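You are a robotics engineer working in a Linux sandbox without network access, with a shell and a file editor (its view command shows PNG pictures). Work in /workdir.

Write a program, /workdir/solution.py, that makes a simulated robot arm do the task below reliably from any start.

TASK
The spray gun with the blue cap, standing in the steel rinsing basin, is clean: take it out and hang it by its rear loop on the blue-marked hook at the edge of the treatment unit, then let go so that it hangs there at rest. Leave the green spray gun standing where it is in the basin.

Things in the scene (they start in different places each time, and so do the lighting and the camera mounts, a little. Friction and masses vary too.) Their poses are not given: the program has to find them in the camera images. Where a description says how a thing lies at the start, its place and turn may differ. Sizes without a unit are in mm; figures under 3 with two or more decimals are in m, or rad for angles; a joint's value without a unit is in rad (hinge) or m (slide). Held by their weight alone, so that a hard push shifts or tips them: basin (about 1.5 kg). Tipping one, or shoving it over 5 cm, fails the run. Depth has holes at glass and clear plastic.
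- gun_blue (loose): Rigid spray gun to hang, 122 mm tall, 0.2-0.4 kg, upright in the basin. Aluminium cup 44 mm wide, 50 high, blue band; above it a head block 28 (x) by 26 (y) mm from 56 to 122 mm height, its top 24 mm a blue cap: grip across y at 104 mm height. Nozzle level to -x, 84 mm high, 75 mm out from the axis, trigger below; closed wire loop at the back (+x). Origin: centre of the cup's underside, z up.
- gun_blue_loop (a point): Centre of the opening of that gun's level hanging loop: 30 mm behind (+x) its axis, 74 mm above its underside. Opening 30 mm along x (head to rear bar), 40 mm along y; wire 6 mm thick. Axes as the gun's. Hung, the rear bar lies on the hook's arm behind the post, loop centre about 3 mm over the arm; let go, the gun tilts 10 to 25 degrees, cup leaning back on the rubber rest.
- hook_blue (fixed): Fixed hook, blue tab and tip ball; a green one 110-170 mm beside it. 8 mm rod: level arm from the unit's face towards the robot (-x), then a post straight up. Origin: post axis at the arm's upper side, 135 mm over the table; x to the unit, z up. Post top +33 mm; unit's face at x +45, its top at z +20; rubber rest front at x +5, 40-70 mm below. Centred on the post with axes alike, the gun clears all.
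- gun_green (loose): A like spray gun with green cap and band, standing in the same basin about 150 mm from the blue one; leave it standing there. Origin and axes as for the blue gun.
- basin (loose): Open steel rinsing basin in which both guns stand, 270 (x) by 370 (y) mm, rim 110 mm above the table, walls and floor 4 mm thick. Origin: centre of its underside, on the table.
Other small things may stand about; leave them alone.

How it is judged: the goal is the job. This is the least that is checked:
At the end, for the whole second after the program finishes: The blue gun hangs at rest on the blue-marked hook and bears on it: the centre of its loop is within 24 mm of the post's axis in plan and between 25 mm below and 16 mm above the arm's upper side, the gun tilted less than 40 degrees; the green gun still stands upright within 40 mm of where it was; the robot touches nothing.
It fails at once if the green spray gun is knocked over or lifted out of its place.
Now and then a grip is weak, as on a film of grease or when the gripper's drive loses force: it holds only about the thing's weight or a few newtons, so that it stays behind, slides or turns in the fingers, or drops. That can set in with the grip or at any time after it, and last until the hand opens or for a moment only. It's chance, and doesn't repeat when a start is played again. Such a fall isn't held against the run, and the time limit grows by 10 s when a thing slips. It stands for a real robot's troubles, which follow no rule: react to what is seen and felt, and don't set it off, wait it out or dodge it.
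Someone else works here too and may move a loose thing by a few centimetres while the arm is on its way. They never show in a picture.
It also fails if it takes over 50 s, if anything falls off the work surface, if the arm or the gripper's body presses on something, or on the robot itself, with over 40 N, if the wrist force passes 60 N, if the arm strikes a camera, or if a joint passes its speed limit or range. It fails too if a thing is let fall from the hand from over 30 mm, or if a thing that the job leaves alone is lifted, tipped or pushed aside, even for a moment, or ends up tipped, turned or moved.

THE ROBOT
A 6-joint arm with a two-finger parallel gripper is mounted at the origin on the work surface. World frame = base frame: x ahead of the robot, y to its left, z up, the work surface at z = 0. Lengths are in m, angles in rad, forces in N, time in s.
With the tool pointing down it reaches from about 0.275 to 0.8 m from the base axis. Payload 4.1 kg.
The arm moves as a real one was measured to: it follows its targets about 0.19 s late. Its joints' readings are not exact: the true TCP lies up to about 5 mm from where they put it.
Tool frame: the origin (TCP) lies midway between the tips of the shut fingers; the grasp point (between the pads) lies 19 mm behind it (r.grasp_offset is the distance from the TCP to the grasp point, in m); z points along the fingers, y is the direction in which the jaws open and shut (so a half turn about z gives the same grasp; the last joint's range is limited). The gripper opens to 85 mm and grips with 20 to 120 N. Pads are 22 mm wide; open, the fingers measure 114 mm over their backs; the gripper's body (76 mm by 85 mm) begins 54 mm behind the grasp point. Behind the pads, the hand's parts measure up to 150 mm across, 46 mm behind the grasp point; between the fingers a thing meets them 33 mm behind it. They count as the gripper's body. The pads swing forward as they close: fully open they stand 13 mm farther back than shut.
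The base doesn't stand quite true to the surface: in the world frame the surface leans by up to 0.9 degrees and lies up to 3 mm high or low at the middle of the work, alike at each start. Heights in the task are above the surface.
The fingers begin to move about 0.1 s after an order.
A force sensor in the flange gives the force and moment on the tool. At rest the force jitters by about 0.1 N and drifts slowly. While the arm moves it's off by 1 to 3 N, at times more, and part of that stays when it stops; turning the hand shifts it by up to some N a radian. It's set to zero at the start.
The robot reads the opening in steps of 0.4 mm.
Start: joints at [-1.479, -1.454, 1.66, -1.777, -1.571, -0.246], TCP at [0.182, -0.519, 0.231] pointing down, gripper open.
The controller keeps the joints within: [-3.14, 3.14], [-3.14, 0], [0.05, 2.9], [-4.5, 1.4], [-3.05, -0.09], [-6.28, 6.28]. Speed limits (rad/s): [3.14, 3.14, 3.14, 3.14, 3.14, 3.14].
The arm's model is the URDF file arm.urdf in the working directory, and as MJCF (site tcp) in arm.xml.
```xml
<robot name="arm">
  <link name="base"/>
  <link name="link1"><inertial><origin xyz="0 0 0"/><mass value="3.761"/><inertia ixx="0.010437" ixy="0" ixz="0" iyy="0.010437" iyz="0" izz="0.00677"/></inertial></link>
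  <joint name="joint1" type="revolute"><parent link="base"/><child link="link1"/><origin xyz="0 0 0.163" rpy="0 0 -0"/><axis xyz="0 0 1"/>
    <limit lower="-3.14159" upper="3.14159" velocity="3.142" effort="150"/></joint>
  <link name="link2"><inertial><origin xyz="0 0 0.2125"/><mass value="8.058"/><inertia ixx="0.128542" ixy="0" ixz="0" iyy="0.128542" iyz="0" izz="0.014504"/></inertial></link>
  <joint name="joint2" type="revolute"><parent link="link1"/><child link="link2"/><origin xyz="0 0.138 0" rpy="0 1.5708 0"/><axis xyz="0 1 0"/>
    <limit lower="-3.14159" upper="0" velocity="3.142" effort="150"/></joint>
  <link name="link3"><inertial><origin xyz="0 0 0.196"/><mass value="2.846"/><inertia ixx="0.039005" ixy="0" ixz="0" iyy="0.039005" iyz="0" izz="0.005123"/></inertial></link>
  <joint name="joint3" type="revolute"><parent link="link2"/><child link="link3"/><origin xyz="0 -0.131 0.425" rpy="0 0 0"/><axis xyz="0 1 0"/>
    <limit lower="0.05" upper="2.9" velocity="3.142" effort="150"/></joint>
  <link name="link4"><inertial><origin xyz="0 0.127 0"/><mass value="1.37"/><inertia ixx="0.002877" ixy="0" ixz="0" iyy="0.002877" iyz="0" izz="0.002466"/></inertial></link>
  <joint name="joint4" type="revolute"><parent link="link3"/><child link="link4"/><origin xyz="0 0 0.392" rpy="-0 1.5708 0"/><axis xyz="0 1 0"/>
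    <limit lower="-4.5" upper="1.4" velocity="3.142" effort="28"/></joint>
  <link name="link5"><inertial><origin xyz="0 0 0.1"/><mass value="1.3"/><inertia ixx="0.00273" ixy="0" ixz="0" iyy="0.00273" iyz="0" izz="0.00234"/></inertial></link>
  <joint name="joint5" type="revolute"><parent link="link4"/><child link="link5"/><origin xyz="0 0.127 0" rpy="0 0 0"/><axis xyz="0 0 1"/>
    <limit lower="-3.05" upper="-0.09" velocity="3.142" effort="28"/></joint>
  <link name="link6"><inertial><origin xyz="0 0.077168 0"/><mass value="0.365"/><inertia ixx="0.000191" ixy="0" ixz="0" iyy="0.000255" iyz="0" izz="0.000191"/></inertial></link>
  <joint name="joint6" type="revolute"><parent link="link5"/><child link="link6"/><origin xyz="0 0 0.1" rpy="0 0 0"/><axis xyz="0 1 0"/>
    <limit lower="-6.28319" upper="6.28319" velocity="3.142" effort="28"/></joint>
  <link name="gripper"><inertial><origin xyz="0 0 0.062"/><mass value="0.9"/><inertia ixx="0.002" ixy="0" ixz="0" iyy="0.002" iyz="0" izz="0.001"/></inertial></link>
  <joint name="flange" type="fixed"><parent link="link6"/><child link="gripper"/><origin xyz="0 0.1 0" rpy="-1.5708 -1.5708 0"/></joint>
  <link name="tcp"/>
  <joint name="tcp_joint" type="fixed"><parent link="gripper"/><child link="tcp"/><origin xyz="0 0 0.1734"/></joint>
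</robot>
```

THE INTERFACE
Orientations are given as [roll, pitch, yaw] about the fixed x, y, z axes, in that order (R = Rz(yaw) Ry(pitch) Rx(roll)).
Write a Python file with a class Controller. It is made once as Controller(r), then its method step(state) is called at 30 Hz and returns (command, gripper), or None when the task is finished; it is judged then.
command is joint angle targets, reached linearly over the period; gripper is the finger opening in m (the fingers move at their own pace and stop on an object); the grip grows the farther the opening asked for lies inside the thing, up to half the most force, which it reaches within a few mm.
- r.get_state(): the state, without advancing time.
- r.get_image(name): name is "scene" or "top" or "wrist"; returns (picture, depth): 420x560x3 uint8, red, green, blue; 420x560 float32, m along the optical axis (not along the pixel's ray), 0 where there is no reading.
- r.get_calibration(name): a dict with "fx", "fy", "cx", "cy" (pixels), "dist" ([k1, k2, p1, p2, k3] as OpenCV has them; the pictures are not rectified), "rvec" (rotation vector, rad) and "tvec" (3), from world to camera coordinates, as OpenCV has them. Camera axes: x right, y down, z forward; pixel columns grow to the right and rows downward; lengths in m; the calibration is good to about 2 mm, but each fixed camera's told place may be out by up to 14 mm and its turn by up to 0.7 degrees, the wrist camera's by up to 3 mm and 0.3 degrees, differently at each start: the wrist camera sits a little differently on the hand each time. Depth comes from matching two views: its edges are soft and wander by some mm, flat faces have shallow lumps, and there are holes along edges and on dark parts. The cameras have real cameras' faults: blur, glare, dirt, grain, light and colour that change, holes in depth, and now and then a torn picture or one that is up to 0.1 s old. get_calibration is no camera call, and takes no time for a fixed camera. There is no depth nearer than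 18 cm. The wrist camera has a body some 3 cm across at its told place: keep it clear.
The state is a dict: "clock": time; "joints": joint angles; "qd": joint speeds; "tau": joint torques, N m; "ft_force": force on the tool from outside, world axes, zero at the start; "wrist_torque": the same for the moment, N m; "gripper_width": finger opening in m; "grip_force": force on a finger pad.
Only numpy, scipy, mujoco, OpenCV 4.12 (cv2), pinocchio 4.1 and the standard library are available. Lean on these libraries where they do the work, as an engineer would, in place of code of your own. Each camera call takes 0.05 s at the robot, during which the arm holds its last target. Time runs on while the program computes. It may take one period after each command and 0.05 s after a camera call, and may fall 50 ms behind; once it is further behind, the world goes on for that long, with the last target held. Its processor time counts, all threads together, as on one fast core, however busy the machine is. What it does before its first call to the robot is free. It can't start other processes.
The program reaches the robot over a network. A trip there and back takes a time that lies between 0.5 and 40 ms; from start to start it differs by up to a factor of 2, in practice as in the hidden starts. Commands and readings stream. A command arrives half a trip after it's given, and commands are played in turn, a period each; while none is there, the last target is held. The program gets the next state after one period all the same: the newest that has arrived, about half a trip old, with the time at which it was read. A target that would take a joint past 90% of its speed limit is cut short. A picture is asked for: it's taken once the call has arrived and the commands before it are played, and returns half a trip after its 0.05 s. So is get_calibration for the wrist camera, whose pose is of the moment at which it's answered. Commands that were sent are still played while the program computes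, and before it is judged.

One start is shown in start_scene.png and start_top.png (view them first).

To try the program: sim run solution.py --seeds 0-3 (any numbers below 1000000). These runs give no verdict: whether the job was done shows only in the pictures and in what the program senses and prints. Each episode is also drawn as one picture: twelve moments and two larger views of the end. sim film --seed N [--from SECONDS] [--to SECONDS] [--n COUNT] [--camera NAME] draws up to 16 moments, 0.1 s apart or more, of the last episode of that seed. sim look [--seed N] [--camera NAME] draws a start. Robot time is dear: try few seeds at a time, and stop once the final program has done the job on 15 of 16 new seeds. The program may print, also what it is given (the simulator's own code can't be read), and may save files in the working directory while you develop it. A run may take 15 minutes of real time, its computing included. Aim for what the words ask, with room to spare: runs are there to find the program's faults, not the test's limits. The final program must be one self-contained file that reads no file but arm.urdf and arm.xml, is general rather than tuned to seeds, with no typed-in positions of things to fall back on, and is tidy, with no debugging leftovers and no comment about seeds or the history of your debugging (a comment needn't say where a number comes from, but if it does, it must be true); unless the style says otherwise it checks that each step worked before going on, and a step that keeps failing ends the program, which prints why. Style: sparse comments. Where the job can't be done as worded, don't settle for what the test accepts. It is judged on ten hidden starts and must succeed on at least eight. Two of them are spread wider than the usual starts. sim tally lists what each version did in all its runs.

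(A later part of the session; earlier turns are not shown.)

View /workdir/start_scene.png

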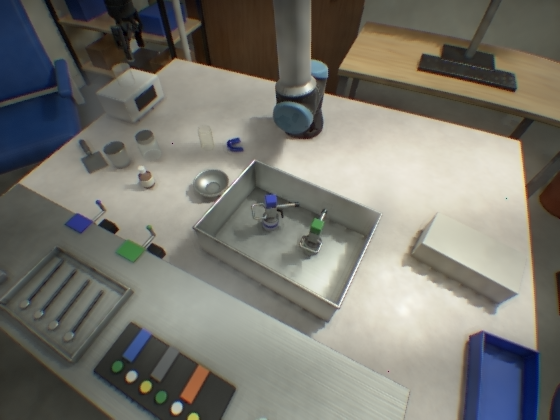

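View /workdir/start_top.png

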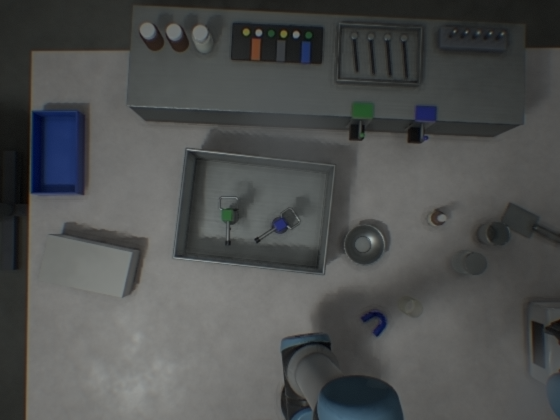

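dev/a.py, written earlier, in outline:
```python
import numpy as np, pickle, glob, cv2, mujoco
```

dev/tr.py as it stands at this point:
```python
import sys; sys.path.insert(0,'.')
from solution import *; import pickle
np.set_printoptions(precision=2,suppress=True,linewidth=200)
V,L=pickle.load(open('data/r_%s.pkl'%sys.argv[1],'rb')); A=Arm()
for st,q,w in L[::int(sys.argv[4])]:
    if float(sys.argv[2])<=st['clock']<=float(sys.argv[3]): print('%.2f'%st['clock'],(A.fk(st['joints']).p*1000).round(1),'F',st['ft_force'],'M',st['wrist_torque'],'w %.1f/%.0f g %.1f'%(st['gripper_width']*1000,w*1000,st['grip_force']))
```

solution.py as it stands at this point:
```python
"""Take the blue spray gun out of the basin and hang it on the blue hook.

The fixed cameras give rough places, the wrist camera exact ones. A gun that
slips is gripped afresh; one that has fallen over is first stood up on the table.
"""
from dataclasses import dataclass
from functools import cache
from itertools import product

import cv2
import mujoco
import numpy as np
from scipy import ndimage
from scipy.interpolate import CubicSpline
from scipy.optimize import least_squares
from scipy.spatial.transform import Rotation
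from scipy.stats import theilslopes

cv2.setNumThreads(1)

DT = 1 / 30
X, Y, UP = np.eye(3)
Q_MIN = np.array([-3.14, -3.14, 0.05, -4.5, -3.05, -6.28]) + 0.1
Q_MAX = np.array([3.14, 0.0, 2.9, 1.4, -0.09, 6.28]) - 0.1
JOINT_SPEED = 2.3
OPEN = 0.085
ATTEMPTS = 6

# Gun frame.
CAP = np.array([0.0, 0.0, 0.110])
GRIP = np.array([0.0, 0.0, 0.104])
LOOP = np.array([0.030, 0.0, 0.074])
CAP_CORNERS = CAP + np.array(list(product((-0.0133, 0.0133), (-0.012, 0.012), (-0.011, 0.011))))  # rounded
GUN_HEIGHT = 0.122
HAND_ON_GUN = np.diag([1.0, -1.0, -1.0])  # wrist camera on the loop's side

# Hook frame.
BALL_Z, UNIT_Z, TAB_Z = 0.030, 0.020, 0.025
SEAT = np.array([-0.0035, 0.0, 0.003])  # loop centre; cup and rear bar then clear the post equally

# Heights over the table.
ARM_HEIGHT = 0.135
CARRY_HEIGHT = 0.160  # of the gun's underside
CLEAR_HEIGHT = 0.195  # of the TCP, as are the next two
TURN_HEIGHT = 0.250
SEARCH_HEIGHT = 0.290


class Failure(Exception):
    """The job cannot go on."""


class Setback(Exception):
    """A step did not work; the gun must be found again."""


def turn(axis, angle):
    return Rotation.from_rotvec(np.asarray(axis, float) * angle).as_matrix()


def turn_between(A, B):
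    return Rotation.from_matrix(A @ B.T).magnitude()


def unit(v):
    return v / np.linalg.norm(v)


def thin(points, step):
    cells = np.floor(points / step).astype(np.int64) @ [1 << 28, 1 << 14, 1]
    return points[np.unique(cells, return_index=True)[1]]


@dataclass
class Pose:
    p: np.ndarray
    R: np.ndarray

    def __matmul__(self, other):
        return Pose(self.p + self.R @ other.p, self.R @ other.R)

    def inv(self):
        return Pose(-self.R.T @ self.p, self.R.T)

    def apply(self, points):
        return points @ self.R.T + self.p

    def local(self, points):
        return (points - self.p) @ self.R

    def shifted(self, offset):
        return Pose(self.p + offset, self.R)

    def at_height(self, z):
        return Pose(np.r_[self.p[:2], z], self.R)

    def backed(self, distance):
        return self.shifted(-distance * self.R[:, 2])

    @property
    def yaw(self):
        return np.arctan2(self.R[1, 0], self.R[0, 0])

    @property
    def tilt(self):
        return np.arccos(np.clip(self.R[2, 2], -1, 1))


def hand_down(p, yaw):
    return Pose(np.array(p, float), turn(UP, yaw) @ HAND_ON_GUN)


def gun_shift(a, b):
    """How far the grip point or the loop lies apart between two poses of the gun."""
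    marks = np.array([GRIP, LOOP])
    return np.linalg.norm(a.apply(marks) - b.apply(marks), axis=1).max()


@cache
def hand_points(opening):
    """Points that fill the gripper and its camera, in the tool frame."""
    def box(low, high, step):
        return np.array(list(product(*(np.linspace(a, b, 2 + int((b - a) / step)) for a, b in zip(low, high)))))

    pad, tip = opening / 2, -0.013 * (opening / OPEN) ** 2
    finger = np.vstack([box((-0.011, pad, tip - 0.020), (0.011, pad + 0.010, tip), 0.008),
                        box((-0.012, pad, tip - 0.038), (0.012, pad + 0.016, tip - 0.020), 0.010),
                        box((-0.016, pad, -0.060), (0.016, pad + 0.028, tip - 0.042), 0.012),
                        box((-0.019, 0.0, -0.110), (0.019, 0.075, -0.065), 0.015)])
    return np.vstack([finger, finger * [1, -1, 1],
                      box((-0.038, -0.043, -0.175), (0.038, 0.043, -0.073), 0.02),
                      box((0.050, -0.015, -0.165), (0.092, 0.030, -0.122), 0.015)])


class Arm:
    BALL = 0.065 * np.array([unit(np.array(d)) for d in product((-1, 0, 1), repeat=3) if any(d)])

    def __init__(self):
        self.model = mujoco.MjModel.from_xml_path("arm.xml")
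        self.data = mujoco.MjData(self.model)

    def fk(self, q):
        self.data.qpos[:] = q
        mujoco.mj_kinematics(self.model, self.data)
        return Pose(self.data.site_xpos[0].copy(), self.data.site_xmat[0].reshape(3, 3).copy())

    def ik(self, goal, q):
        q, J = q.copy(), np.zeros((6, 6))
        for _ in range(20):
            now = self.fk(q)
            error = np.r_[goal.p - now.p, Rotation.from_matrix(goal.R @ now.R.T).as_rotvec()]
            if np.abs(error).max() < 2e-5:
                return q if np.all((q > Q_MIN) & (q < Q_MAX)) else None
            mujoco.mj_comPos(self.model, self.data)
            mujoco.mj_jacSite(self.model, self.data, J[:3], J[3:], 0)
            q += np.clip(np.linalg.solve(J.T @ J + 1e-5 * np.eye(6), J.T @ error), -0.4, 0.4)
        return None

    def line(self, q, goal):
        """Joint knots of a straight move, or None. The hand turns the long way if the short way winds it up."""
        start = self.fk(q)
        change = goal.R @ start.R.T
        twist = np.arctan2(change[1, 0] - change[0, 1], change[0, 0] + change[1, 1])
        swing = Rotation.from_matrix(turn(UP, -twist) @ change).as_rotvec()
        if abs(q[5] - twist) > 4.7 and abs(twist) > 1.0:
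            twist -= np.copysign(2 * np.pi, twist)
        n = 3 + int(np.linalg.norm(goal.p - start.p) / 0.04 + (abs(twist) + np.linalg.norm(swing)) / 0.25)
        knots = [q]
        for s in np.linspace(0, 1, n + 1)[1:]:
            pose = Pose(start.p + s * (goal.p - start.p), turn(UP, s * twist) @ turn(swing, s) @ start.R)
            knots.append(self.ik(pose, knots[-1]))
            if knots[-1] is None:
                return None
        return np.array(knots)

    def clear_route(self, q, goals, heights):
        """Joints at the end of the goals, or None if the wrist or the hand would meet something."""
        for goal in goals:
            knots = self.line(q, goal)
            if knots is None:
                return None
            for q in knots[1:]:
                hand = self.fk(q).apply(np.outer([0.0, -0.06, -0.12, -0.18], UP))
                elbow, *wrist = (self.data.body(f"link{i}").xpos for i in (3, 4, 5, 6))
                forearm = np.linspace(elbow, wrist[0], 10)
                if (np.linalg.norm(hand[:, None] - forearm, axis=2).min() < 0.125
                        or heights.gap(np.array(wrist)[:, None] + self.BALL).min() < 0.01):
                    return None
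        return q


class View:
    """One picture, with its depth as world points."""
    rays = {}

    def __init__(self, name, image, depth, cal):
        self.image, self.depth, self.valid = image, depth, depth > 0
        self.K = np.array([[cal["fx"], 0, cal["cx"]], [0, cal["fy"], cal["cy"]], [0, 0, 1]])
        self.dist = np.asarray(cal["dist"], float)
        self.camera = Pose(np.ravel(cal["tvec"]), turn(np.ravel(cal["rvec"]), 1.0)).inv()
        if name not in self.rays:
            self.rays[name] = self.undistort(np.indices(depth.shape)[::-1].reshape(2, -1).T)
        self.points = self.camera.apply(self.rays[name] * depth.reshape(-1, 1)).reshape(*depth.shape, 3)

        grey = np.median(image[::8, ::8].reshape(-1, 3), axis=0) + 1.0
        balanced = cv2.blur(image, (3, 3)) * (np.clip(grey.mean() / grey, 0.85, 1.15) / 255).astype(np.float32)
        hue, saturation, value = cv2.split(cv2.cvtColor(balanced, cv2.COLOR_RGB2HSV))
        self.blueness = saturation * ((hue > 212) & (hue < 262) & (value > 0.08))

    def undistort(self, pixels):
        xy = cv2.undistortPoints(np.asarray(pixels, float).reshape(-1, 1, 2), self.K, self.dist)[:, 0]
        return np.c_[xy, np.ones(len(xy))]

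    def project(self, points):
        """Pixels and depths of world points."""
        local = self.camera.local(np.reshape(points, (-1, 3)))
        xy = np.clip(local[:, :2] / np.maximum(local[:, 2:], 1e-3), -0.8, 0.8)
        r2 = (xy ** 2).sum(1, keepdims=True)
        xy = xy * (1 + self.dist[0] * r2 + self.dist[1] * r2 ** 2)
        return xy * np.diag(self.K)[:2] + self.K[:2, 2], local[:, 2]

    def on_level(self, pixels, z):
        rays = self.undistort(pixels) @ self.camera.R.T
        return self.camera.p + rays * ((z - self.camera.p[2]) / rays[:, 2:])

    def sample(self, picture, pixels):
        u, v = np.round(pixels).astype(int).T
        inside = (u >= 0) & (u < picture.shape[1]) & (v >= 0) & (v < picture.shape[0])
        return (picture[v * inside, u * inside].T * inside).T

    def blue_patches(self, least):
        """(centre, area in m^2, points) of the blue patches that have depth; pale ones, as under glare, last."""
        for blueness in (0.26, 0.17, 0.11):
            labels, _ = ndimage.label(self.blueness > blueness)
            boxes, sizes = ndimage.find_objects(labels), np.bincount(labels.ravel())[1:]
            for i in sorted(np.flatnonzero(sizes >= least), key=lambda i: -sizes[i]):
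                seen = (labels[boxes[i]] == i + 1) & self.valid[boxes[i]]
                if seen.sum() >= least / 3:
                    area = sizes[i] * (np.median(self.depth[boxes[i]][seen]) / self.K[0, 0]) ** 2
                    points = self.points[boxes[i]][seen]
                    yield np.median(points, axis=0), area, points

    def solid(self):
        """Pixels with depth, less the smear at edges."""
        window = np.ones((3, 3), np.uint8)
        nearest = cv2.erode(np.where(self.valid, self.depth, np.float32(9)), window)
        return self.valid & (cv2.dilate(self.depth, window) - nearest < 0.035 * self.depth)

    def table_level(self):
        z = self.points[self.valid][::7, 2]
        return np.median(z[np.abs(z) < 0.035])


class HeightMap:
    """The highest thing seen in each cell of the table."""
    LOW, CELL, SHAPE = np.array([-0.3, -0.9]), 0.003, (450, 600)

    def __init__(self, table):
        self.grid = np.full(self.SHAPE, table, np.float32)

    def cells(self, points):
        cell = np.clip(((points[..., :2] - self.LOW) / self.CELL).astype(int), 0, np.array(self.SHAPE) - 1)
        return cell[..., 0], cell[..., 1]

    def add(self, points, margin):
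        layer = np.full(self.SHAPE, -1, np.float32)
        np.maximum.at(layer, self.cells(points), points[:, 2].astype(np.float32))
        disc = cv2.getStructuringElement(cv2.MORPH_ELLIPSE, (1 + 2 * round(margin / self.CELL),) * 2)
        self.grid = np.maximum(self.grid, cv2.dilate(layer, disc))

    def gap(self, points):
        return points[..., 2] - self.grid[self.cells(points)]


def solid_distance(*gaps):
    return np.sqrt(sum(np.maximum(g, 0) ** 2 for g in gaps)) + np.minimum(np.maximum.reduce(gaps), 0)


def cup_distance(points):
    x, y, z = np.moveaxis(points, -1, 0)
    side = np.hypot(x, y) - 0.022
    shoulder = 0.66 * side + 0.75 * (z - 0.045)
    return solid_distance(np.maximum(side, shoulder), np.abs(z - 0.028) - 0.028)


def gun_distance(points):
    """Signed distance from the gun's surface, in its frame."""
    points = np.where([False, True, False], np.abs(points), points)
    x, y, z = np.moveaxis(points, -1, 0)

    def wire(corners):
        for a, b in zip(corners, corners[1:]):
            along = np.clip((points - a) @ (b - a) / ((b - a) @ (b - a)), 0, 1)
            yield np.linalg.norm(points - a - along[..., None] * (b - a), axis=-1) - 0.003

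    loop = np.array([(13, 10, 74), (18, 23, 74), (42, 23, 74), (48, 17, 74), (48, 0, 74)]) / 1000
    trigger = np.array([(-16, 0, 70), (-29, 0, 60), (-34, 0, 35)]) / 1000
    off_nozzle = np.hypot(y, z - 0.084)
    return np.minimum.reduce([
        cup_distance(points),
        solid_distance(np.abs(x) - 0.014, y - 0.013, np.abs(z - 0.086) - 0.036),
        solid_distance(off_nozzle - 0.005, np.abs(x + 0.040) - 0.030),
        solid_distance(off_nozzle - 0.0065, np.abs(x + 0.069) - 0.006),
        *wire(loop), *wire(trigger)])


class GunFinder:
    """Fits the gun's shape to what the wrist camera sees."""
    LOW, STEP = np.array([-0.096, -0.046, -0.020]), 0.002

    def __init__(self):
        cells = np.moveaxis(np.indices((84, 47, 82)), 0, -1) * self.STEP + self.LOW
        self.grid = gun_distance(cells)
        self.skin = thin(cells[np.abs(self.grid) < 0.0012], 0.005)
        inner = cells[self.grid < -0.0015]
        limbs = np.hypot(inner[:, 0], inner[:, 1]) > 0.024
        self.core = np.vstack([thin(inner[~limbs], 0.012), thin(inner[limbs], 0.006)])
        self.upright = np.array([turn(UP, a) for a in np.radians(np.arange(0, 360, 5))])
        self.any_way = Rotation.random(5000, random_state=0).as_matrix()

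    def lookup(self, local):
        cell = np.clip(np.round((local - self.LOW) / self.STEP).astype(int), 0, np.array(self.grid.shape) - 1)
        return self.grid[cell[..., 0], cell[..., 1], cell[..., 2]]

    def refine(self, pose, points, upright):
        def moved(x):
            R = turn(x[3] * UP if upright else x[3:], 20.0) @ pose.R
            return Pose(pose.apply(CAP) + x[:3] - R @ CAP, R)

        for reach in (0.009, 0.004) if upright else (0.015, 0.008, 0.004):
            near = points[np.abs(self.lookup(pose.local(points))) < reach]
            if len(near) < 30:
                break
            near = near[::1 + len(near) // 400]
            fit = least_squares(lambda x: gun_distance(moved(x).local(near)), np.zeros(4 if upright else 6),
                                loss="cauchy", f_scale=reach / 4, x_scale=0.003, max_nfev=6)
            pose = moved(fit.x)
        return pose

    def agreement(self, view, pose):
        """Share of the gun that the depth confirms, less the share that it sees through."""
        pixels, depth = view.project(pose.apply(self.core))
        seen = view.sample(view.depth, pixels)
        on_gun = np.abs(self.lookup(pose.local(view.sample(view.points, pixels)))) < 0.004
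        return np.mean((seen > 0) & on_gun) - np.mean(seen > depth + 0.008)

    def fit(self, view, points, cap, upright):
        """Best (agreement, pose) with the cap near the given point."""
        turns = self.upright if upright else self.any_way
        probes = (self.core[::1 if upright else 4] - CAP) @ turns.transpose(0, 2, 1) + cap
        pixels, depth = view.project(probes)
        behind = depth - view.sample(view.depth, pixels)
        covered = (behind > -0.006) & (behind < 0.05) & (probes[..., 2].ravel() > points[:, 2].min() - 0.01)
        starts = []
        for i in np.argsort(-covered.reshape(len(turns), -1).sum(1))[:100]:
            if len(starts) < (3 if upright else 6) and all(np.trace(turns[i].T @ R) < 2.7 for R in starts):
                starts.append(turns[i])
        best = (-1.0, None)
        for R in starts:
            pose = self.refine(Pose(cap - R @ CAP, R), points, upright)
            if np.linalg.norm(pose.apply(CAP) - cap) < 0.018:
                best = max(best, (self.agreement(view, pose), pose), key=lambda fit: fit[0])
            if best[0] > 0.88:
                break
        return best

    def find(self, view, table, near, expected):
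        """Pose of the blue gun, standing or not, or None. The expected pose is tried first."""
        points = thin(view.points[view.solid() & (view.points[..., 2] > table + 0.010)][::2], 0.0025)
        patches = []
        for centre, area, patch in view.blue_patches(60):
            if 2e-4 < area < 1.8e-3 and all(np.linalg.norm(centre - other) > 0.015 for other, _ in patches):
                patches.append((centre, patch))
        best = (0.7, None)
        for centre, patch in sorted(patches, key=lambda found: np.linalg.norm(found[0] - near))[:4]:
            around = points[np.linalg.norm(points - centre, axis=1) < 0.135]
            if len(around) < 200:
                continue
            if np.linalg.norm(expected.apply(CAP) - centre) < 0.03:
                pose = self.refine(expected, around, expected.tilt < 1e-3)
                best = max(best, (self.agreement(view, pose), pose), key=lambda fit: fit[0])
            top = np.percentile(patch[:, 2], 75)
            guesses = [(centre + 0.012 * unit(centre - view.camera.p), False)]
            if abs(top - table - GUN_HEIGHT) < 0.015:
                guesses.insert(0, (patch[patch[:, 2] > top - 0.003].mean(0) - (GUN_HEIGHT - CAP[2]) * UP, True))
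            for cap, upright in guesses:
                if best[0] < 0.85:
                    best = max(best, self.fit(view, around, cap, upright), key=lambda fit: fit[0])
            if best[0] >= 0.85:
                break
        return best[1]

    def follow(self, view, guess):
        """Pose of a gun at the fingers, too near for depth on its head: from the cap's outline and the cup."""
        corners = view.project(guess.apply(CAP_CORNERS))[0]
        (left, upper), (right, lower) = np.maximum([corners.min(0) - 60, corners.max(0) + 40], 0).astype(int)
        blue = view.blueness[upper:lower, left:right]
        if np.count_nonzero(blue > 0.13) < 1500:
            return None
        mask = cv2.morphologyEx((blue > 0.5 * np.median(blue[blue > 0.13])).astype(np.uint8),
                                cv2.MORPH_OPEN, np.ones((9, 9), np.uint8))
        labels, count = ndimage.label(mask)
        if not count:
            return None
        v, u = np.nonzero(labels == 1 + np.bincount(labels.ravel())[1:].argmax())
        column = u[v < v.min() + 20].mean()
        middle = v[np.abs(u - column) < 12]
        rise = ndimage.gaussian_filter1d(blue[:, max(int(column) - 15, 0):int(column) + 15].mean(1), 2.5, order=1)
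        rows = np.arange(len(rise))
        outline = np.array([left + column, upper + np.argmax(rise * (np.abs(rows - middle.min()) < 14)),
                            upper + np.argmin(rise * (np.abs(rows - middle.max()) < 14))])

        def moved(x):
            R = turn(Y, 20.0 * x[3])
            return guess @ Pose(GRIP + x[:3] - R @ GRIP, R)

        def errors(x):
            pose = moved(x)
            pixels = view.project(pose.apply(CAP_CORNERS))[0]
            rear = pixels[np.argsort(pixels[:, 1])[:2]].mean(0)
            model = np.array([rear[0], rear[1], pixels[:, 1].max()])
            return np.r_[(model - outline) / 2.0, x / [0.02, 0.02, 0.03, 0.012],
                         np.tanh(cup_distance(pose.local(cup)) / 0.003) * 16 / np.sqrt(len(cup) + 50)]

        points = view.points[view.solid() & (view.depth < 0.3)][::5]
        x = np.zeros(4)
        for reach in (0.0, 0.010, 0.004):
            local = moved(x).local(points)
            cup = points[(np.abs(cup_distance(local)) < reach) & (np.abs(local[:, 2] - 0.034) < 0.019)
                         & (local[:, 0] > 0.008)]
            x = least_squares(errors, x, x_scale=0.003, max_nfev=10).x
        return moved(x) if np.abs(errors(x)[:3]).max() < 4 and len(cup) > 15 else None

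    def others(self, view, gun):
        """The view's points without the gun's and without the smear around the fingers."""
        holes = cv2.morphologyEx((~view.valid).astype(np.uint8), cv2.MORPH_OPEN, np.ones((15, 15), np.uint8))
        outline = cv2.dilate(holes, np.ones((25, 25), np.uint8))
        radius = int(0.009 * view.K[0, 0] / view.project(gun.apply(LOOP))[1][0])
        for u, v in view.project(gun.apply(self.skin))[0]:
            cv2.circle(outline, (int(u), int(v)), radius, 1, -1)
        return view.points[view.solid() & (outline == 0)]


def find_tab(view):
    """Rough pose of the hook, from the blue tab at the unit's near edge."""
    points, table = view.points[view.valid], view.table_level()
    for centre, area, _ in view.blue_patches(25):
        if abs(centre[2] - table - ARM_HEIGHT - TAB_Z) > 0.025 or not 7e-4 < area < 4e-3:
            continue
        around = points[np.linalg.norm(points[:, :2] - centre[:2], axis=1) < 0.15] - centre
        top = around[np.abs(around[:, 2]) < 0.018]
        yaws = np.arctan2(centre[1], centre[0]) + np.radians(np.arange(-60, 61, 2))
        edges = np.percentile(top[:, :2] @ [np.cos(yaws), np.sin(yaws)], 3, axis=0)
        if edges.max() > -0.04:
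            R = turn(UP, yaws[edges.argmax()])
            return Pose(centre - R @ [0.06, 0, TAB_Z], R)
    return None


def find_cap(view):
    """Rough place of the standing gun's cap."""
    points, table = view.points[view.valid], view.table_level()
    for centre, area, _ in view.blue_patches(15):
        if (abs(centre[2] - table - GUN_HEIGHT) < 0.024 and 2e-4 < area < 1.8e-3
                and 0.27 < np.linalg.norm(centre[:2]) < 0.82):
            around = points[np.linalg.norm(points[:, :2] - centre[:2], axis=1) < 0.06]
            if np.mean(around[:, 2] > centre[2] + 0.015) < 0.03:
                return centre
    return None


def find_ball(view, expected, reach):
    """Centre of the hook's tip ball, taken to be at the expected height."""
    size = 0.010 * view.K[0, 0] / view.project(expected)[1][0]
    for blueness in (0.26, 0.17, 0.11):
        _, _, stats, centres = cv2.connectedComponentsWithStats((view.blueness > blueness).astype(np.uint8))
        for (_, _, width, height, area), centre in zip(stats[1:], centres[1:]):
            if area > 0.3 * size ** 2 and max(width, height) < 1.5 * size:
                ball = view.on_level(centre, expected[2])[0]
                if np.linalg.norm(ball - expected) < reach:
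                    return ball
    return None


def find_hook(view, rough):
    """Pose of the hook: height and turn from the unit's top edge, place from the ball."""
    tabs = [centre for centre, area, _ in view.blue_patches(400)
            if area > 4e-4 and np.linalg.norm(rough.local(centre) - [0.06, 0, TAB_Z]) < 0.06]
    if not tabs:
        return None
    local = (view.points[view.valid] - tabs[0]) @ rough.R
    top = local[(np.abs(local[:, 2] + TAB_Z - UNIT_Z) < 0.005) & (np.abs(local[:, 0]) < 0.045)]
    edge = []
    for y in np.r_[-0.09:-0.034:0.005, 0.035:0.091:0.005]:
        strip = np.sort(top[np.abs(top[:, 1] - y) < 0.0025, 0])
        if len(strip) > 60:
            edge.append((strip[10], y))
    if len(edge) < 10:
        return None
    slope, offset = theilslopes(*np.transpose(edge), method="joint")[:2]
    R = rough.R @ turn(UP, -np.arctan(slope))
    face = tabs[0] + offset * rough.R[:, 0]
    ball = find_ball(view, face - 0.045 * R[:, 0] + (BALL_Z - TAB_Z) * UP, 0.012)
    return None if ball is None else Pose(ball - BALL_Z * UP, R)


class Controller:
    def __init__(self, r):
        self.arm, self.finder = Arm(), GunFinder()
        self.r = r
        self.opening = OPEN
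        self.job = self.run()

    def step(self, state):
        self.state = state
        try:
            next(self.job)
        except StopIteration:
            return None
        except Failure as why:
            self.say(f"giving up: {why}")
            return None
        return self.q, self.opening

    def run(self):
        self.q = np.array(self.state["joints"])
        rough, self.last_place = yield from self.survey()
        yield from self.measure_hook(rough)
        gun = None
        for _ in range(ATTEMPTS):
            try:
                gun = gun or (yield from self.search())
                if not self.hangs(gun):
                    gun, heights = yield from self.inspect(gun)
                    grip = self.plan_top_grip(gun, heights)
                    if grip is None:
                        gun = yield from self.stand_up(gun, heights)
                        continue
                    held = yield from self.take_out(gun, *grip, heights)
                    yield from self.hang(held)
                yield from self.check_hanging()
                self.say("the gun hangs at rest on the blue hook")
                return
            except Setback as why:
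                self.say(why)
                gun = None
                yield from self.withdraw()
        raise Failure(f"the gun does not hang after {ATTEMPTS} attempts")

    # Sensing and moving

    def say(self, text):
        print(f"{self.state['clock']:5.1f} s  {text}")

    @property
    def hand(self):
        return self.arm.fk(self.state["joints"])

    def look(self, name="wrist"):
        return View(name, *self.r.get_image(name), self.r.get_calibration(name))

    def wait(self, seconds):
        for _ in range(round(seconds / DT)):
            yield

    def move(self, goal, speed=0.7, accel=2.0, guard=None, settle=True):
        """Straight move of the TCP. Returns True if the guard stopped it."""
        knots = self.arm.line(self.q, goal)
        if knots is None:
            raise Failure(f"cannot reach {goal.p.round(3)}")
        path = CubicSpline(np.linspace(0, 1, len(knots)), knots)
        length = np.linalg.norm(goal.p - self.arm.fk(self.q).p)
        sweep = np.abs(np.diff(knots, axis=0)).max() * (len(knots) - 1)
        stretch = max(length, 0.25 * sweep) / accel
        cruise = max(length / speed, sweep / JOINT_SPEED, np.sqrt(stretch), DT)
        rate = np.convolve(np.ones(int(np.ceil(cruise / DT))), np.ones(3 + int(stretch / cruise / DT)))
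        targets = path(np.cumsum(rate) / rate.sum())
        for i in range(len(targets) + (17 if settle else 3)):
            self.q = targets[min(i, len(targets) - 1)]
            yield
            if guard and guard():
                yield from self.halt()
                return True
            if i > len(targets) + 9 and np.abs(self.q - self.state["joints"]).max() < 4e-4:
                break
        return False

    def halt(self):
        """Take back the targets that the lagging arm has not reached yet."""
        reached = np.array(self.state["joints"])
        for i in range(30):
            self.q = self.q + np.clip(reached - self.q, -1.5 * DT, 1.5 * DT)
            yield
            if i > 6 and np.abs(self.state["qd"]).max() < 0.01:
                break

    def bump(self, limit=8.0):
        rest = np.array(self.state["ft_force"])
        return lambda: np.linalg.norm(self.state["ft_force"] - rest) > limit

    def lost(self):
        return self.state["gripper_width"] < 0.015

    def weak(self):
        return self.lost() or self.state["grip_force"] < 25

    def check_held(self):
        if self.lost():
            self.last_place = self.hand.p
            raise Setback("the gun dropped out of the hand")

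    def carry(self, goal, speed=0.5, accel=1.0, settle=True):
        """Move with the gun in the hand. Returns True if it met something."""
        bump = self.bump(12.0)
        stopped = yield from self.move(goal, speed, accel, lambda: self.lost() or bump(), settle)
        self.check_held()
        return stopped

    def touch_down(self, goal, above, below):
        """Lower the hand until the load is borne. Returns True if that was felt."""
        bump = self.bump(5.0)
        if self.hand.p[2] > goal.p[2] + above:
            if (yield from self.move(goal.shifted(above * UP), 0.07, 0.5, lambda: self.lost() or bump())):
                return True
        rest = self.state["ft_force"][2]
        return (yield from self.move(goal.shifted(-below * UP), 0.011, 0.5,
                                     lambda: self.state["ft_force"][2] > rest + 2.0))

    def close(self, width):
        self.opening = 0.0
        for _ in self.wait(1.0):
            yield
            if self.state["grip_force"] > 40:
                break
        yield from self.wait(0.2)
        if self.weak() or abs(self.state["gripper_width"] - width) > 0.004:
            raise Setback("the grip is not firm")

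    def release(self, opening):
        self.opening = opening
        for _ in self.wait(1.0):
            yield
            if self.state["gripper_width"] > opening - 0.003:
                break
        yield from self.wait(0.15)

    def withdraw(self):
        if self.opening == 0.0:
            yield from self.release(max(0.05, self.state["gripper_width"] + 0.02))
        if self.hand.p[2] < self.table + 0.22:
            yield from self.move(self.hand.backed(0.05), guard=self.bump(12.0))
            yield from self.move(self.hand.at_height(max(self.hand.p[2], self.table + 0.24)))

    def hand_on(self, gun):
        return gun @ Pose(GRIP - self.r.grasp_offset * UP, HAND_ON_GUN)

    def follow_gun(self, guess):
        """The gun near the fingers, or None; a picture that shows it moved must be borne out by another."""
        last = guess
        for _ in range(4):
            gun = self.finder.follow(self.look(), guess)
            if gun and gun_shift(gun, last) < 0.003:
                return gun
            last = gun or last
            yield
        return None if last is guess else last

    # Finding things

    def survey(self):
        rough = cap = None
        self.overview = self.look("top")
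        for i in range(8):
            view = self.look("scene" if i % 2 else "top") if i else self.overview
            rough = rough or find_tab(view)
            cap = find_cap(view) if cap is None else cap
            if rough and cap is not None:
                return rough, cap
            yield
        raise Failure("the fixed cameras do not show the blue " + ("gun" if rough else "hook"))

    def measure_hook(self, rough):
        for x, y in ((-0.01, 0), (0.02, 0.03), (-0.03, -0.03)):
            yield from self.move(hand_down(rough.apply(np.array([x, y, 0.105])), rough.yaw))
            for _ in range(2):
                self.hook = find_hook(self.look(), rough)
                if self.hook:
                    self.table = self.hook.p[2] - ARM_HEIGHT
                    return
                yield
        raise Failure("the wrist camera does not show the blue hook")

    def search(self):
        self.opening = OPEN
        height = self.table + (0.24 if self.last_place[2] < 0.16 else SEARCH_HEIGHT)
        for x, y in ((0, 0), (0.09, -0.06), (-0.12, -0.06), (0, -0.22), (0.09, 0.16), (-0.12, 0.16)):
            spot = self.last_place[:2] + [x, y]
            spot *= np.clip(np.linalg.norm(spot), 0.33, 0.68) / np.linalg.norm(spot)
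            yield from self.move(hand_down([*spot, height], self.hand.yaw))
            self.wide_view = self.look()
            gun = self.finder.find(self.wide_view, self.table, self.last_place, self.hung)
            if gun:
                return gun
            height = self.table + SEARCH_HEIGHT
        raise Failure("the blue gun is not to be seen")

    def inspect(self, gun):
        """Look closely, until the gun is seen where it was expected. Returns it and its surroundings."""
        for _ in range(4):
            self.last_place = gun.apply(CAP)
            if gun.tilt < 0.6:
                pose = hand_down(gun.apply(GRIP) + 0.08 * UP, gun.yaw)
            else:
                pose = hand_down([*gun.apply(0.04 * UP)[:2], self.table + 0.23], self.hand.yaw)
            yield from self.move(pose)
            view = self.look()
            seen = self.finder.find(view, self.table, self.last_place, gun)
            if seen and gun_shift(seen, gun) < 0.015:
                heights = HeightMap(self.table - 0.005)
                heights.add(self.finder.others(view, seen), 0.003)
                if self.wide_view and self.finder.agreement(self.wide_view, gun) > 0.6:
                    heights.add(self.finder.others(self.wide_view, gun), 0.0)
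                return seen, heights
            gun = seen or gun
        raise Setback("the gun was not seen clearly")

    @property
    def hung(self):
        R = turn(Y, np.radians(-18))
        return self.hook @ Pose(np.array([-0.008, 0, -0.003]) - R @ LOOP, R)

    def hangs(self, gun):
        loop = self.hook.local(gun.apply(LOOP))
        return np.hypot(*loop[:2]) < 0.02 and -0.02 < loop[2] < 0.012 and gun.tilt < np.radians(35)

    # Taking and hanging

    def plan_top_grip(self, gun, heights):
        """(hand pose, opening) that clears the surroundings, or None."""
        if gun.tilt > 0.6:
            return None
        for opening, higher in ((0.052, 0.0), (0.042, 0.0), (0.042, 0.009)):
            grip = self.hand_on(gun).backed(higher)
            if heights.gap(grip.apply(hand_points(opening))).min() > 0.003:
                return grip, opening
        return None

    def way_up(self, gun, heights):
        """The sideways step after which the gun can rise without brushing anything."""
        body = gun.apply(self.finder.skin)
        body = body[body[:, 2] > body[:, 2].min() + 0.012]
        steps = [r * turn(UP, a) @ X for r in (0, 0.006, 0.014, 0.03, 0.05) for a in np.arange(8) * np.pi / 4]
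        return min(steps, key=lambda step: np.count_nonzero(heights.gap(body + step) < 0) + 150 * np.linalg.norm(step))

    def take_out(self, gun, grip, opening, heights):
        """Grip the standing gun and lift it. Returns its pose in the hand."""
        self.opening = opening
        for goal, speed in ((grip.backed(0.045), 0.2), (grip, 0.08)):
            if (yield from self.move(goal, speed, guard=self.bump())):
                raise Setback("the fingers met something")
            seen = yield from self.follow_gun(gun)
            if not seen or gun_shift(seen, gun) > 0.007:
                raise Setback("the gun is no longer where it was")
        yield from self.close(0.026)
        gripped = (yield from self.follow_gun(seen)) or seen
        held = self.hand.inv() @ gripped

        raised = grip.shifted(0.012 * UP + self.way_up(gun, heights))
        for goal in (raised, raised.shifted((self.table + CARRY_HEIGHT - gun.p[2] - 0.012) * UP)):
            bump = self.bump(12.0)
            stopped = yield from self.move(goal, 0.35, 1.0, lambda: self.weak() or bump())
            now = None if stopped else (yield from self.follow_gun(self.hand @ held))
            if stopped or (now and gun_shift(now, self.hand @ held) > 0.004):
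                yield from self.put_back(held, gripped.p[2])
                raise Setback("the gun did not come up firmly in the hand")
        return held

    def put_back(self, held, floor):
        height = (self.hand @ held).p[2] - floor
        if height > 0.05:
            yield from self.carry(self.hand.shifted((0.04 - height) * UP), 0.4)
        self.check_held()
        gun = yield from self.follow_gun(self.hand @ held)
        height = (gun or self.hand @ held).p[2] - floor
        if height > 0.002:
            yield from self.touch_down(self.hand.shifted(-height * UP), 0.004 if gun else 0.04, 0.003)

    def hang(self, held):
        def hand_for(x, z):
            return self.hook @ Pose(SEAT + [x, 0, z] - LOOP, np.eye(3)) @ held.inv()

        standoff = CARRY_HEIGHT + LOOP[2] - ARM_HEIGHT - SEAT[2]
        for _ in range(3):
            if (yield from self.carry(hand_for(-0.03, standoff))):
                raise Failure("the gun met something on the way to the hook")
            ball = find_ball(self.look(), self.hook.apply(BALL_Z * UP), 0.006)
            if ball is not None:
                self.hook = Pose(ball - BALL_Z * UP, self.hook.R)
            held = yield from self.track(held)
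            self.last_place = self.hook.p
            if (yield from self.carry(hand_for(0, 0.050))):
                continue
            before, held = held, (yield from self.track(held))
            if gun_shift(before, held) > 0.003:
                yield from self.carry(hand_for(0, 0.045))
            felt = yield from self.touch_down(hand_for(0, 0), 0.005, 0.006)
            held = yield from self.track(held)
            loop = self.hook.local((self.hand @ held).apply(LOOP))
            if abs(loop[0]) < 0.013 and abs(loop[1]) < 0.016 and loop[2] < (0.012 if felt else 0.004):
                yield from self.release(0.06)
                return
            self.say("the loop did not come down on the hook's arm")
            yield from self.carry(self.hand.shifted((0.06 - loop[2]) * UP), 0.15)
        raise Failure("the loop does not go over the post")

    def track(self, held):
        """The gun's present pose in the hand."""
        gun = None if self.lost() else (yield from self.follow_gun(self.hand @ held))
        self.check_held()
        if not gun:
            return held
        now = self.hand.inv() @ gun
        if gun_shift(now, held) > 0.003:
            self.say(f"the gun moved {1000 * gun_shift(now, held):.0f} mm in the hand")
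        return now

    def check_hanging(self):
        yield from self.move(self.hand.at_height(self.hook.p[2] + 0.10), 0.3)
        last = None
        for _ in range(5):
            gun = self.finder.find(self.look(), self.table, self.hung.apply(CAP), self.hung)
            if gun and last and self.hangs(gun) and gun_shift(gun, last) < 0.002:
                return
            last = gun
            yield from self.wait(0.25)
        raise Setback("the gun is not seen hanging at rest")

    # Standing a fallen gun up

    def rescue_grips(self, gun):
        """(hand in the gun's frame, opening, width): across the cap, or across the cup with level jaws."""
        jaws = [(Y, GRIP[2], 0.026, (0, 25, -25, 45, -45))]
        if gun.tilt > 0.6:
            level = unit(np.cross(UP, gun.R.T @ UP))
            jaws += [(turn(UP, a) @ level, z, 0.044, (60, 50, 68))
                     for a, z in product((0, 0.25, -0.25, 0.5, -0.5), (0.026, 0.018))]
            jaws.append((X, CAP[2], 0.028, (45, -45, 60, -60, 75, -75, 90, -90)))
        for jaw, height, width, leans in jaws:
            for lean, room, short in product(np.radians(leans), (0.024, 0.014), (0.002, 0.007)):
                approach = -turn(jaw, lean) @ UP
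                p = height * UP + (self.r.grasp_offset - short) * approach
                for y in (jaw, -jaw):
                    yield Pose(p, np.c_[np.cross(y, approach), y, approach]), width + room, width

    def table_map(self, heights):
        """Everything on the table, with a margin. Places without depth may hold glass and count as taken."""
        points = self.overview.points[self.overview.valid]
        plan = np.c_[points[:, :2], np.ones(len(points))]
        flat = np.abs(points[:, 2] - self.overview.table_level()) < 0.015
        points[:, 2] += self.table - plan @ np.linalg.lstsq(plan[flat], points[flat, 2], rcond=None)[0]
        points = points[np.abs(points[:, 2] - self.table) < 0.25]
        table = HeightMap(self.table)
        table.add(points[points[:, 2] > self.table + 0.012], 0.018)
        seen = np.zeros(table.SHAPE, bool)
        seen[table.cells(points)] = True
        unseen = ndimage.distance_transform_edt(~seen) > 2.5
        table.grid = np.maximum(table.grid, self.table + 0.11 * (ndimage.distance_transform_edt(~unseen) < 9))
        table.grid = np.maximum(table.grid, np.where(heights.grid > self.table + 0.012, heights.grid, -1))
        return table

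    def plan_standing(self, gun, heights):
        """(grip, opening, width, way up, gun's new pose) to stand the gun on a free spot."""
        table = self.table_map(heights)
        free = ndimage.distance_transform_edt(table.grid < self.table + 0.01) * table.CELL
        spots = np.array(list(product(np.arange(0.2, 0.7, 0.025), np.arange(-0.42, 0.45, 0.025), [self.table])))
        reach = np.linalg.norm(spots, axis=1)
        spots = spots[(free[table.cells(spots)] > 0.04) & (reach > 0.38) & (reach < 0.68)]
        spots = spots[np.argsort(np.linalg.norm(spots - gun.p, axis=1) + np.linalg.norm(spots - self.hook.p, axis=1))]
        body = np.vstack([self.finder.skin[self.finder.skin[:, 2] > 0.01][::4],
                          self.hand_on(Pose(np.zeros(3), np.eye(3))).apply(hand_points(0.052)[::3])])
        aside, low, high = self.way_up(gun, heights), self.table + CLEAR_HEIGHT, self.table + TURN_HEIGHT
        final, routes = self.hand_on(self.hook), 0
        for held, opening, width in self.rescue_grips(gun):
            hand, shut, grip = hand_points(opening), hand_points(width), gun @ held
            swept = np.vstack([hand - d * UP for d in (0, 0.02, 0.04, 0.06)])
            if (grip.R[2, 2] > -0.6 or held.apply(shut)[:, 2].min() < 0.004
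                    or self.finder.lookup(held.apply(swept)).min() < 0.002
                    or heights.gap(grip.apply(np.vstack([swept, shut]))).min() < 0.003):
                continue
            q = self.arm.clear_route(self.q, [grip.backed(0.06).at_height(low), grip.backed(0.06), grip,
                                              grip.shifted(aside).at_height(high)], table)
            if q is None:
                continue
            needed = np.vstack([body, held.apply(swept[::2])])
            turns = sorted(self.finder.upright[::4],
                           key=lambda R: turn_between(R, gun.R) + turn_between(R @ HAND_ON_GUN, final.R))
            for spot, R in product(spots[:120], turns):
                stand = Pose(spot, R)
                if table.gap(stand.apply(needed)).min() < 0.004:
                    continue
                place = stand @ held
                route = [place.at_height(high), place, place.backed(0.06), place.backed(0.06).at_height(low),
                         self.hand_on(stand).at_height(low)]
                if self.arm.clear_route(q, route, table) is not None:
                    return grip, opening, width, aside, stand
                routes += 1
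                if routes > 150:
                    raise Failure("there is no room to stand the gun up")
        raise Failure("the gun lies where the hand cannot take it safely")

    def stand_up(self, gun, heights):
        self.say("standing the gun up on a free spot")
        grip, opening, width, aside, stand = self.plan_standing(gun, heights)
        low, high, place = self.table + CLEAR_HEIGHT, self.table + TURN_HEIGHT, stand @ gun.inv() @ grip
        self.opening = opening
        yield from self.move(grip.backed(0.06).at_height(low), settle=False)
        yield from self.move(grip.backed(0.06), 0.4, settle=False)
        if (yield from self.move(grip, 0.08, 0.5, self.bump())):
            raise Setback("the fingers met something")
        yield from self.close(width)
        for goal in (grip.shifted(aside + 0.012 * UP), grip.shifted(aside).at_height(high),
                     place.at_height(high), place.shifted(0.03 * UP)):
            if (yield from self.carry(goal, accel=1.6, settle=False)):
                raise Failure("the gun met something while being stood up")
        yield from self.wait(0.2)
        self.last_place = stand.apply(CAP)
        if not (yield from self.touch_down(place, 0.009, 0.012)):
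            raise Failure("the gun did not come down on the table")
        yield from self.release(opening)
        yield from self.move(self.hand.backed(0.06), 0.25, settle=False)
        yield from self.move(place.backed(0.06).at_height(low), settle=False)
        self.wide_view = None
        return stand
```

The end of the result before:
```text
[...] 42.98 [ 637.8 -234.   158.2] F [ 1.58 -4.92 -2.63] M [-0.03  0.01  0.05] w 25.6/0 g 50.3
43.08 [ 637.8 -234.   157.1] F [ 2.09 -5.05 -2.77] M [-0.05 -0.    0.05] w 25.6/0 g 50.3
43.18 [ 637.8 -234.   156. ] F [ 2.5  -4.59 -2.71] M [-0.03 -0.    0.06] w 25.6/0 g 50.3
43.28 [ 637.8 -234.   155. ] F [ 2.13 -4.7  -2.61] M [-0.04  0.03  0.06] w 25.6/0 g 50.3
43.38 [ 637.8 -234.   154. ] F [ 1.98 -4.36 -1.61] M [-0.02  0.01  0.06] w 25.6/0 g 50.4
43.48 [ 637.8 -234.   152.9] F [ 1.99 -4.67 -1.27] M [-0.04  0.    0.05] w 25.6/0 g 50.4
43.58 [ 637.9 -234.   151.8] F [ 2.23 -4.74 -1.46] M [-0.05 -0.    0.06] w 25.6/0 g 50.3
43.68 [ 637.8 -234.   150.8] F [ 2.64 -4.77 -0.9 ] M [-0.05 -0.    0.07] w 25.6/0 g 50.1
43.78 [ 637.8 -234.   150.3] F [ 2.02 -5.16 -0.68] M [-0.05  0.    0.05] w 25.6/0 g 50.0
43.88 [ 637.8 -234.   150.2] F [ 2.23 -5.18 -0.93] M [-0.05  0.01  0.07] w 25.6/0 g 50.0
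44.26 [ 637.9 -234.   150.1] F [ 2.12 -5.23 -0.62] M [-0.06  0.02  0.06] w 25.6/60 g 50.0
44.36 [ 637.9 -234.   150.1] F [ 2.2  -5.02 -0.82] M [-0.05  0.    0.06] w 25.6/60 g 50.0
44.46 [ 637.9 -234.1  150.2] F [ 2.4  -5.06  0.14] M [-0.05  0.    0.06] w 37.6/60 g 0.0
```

```bash
cd /workdir; python - <<'E'
s=open('solution.py').read()
def R(a,b):
    global s
    assert s.count(a)==1,a
    s=s.replace(a,b)
def between(a,b,new):
    global s
    i=s.index(a); j=s.index(b,i); s=s[:i]+new+s[j:]
between("    def follow(self","    def others(",'''    def follow(self, view, guess):
        """Pose of a gun at the fingers, or None. Its head is too near for depth, so the cup's depth
        and the cap's edges vote on how far it has slid and pitched."""
        points = guess.local(view.points[view.solid() & (view.depth < 0.3)][::3]) - GRIP
        points = thin(points[np.all(np.abs(points - [0.018, 0, -0.075]) < [0.024, 0.02, 0.027], axis=1)], 0.0025)
        column = int(np.clip(view.project(guess.apply(CAP))[0][0, 0], 20, view.depth.shape[1] - 20))
        rise = ndimage.gaussian_filter1d(view.blueness[:, column - 15:column + 15].mean(1), 3.0, order=1)
        rise, rows = np.tanh(rise / 0.03), np.arange(len(rise))

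        def votes(x, width):
            R = Rotation.from_rotvec(np.outer(x[:, 3], Y)).as_matrix()
            local = (points - x[:, None, :3]) @ R + GRIP
            cup = np.exp(-(cup_distance(local) / width) ** 2) * (local[..., 2] > 0.015)
            edges = (CAP_EDGES - GRIP) @ R.transpose(0, 2, 1) + x[:, None, :3] + GRIP
            rear, front = np.interp(view.project(guess.apply(edges))[0][:, 1], rows, rise).reshape(-1, 2).T
            return cup.sum(1), 0.1 * (rear - front) - 0.02 * np.linalg.norm(x / [0.004, 0.01, 0.02, 0.1], axis=1)

        x = np.array(list(product((-0.004, 0, 0.004), [0], np.arange(-0.03, 0.007, 0.003), np.arange(-8, 9) * 0.04)))
        step = np.array([0.002, 0.002, 0.002, 0.03])
        for width in (0.003, 0.002, 0.002, 0.002):
            cup, rest = votes(x, width)
            best = np.argmax(cup / max(cup.max(), 1) + rest)
            found, x = x[best], x[best] + np.array(list(product((-2, -1, 0, 1, 2), repeat=4))) * step
            step = step / 2.2
        R = turn(Y, found[3])
        return guess @ Pose(GRIP + found[:3] - R @ GRIP, R) if cup[best] > 40 else None

''')
between("CAP_CORNERS =","GUN_HEIGHT","""BAND = np.array([0.0, 0.0, 0.028])
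CAP_EDGES = np.array([[0.0133, 0.0, 0.099], [-0.0133, 0.0, 0.121]])  # as the wrist camera sees them
""")
R("(-34, 0, 35)","(-34, 0, 33)")
R("(0.011, pad + 0.010, tip), 0.008)","(0.011, pad + 0.010, tip), 0.005)")
R("tip - 0.020), 0.010)","tip - 0.020), 0.007)")
R("self.finder.lookup(held.apply(swept)).min() < 0.002","self.finder.lookup(held.apply(swept)).min() < 0.003")
R("(0.026, 0.018))]","(0.026, 0.017))]")
R("for a, z in product((0, 0.25, -0.25, 0.5, -0.5)","for z, a in product((0.026, 0.017), (0, 0.25, -0.25, 0.5, -0.5)")
R("-0.5), (0.026, 0.017))]","-0.5))]")
# level retreat
R('''                place = stand @ held
                route = [place.at_height(high), place, place.backed(0.06), place.backed(0.06).at_height(low),
                         self.hand_on(stand).at_height(low)]''','''                place, away = stand @ held, stand @ drawn_back(held)
                route = [place.at_height(high), place, away, away.at_height(low), self.hand_on(stand).at_height(low)]''')
R("held.apply(swept[::2])])","held.apply(hand[::3]), drawn_back(held).apply(hand[::3])])")
R('''        yield from self.move(self.hand.backed(0.06), 0.25, settle=False)
        yield from self.move(place.backed(0.06).at_height(low), settle=False)
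''','''        away = drawn_back(self.hand)
        yield from self.move(away, 0.2, settle=False)
        yield from self.move(away.at_height(low), settle=False)
''')
R('''def gun_shift(''','''def drawn_back(hand):
    """The hand drawn back level from a standing gun, so that no finger lifts its trigger."""
    return hand.shifted(-0.06 * hand.R[:, 2] * [1, 1, 0])


def gun_shift(''')
# anchors
between("    def fit(self","    def find(",'''    def fit(self, view, points, mark, at, upright):
        """Best (agreement, pose) with the gun's point `mark` near the world point `at`."""
        turns = self.upright if upright else self.any_way
        probes = (self.core[::1 if upright else 4] - mark) @ turns.transpose(0, 2, 1) + at
        pixels, depth = view.project(probes)
        behind = depth - view.sample(view.depth, pixels)
        covered = (behind > -0.006) & (behind < 0.05) & (probes[..., 2].ravel() > points[:, 2].min() - 0.01)
        covered = covered.reshape(len(turns), -1).mean(1)
        starts = []
        for i in np.argsort(-covered)[:60]:
            if covered[i] > 0.7 and all(turn_between(turns[i], R) > 0.55 for R in starts):
                starts.append(turns[i])
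        best = (-1.0, None)
        for R in starts[:4]:
            pose = self.refine(Pose(at - R @ mark, R), points, upright)
            if np.linalg.norm(pose.apply(mark) - at) < 0.018:
                best = max(best, (self.agreement(view, pose), pose), key=lambda fit: fit[0])
            if best[0] > 0.88:
                break
        return best

''')
between("            if np.linalg.norm(expected.apply(CAP)","            if best[0] >= 0.85",'''            if np.linalg.norm(expected.apply(np.array([CAP, BAND])) - centre, axis=1).min() < 0.035:
                pose = self.refine(expected, around, expected.tilt < 1e-3)
                best = max(best, (self.agreement(view, pose), pose), key=lambda fit: fit[0])
            inward, top = unit(centre - view.camera.p), np.percentile(patch[:, 2], 75)
            guesses = [(CAP, centre + 0.012 * inward, False), (BAND, centre + 0.018 * inward, False)]
            if abs(top - table - GUN_HEIGHT) < 0.015:
                lid = patch[patch[:, 2] > top - 0.003].mean(0)
                guesses.insert(0, (GUN_HEIGHT * UP, lid, True))
            for guess in guesses:
                if best[0] < 0.85:
                    best = max(best, self.fit(view, around, *guess), key=lambda fit: fit[0])
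''')
R("    return Rotation.from_matrix(A @ B.T).magnitude()","    return np.arccos(np.clip((np.sum(A * B) - 1) / 2, -1, 1))")
# put back
R('''        gripped = (yield from self.follow_gun(seen)) or seen
        held = self.hand.inv() @ gripped
''','''        held = self.hand.inv() @ ((yield from self.follow_gun(seen)) or seen)
''')
R("self.put_back(held, gripped.p[2])","self.put_back(held, grip.p[2])")
between("    def put_back","    def hang(self",'''    def put_back(self, held, gripped_at):
        if self.hand.p[2] > gripped_at + 0.055:
            yield from self.carry(self.hand.at_height(gripped_at + 0.045), 0.4)
        self.check_held()
        gun = yield from self.follow_gun(self.hand @ held)
        slide = max((self.hand @ held).p[2] - gun.p[2], 0.0) if gun else 0.0
        if self.hand.p[2] > gripped_at + slide + 0.003:
            yield from self.touch_down(self.hand.at_height(gripped_at + slide), 0.012 if gun else 0.05, 0.002)

''')
open('solution.py','w').write(s)
E
cat > dev/logtail.py <<'E'

import pickle as _pk
_C=Controller
class Controller(_C):
    def __init__(s,r):
        super().__init__(r); s._id='%d'%np.random.default_rng().integers(1e5,1e6); s._f=open('data/s_%s.pkl'%s._id,'wb'); print('log',s._id)
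        f=s.finder.follow
        def follow(v,g):
            o=f(v,g); _pk.dump(('F',(g.p,g.R,o and (o.p,o.R))),s._f); return o
        s.finder.follow=follow
    def look(s,name='wrist'):
        im,d=s.r.get_image(name); c=s.r.get_calibration(name); _pk.dump(('V',(name,im,d,c,s.state)),s._f); return View(name,im,d,c)
    def step(s,st):
        try: o=super().step(st)
        except Exception:
            import traceback; print(traceback.format_exc()); o=None
        if o is not None: _pk.dump(('L',(st,o[0].copy(),o[1])),s._f)
        s._f.flush()
        return o
E
cat > dev/ld.py <<'E'
import pickle,os
def load(i):
    if os.path.exists('data/r_%s.pkl'%i): return pickle.load(open('data/r_%s.pkl'%i,'rb'))+([],)
    V,L,F=[],[],[]; f=open('data/s_%s.pkl'%i,'rb')
    while True:
        try: k,x=pickle.load(f)
        except Exception: return V,L,F
        if k=='F': F.append((len(V)-1,)+x)
        else: (V if k=='V' else L).append(x)
E
sed -i "s|V,L=pickle.load(open('data/r_%s.pkl'%sys.argv\[1\],'rb'))|from ld import load; V,L,_=load(sys.argv[1])|" dev/show.py dev/tr.py
cat > dev/m.py <<'E'
import sys; sys.path.insert(0,'.')
from solution import *; import pickle,glob,time
from ld import load
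np.set_printoptions(precision=1,suppress=True,linewidth=200)
F=GunFinder(); A=Arm(); N=Pose(np.zeros(3),np.eye(3))
def d(gs,p): return None if not p else str(np.r_[gs.local(p.apply(GRIP))*1000-GRIP*1000,np.degrees(Rotation.from_matrix(gs.R.T@p.R).as_rotvec()[1])])
for f in '191251 215012809 215012825 312282 466868 679104 806837 992234 760922 858245 331276 824457 342458'.split():
    V,L,_=load(f); o=[]; held=None; g=None
    for v in V[2:]:
        h=A.fk(v[4]['joints']); w=View(*v[:4]); sh=v[4]['grip_force']>5
        if not sh:
            held=None
            if .165<h.p[2]<.2 and h.tilt>3.1: g=F.find(w,.005,h.p,N); o.append('|'); continue
            if g is None or h.p[2]>.165 or np.linalg.norm(g.p[:2]-h.p[:2])>.01: continue
            gs=g
        else:
            held=held or h.inv()@g; gs=h@held
        t=time.time(); p=F.follow(w,gs); t=time.time()-t; o.append(d(gs,p))
    print(f,*o[:24],'t%.3f'%t)
    if f in('191251','679104','806837'):
        v=V[-5]; w=View(*v[:4]); held=A.fk(V[-9][4]['joints']).inv()@F.find(View(*V[-10][:4]),.005,A.fk(V[-10][4]['joints']).p,N); g=A.fk(v[4]['joints'])@held
        for dz,a,dx in ((.01,0,0),(.02,0,0),(.005,.15,0),(.012,-.2,.002)):
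            R=turn(Y,a); gs=g@Pose(GRIP+[dx,0,dz]-R@GRIP,R); print('     off',dz,a,d(g,F.follow(w,gs)))
E
OMP_NUM_THREADS=1 python dev/m.py; OMP_NUM_THREADS=1 python dev/h.py 2>&1 | head -7;  OMP_NUM_THREADS=1 python dev/k.py 1 2>&1 | head -12
```

```text
182 1032
557470 0.26384758949279785 (np.float64(0.9340659340659341), array([521.2, -99.3,  24.1]), np.float64(73.97738476660183))
746970 0.11301612854003906 None
860692 0.2307300567626953 (np.float64(1.0), array([ 563.7, -128.1,   23.7]), np.float64(90.77882201534679))
203602 0.13028669357299805 (np.float64(0.978021978021978), array([ 586.8, -128.1,   26.5]), np.float64(90.54850499526918))
226772 0.1637265682220459 (np.float64(0.9835164835164836), array([ 551.3, -247.9,   24. ]), np.float64(91.58404684384573))
320545 0.15225601196289062 (np.float64(0.9945054945054945), array([504.3, 125.1,  31.3]), np.float64(90.03618190738736))
Traceback (most recent call last):
  File "/workdir/dev/k.py", line 18, in <module>
    w=View(*V[j][:4]); g=F.find(w,C.table,cap,N); H.add(F.others(w,g),m)
                                                        ~~~~~~~~^^^^^
  File "/workdir/solution.py", line 432, in others
    radius = int(0.009 * view.K[0, 0] / view.project(gun.apply(LOOP))[1][0])
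                                                     ^^^^^^^^^
AttributeError: 'NoneType' object has no attribute 'apply'
Traceback (most recent call last):
  File "/workdir/dev/m.py", line 17, in <module>
    held=held or h.inv()@g; gs=h@held
                 ~~~~~~~^~
  File "/workdir/solution.py", line 81, in __matmul__
    return Pose(self.p + self.R @ other.p, self.R @ other.R)
                                  ^^^^^^^
AttributeError: 'NoneType' object has no attribute 'p'
```

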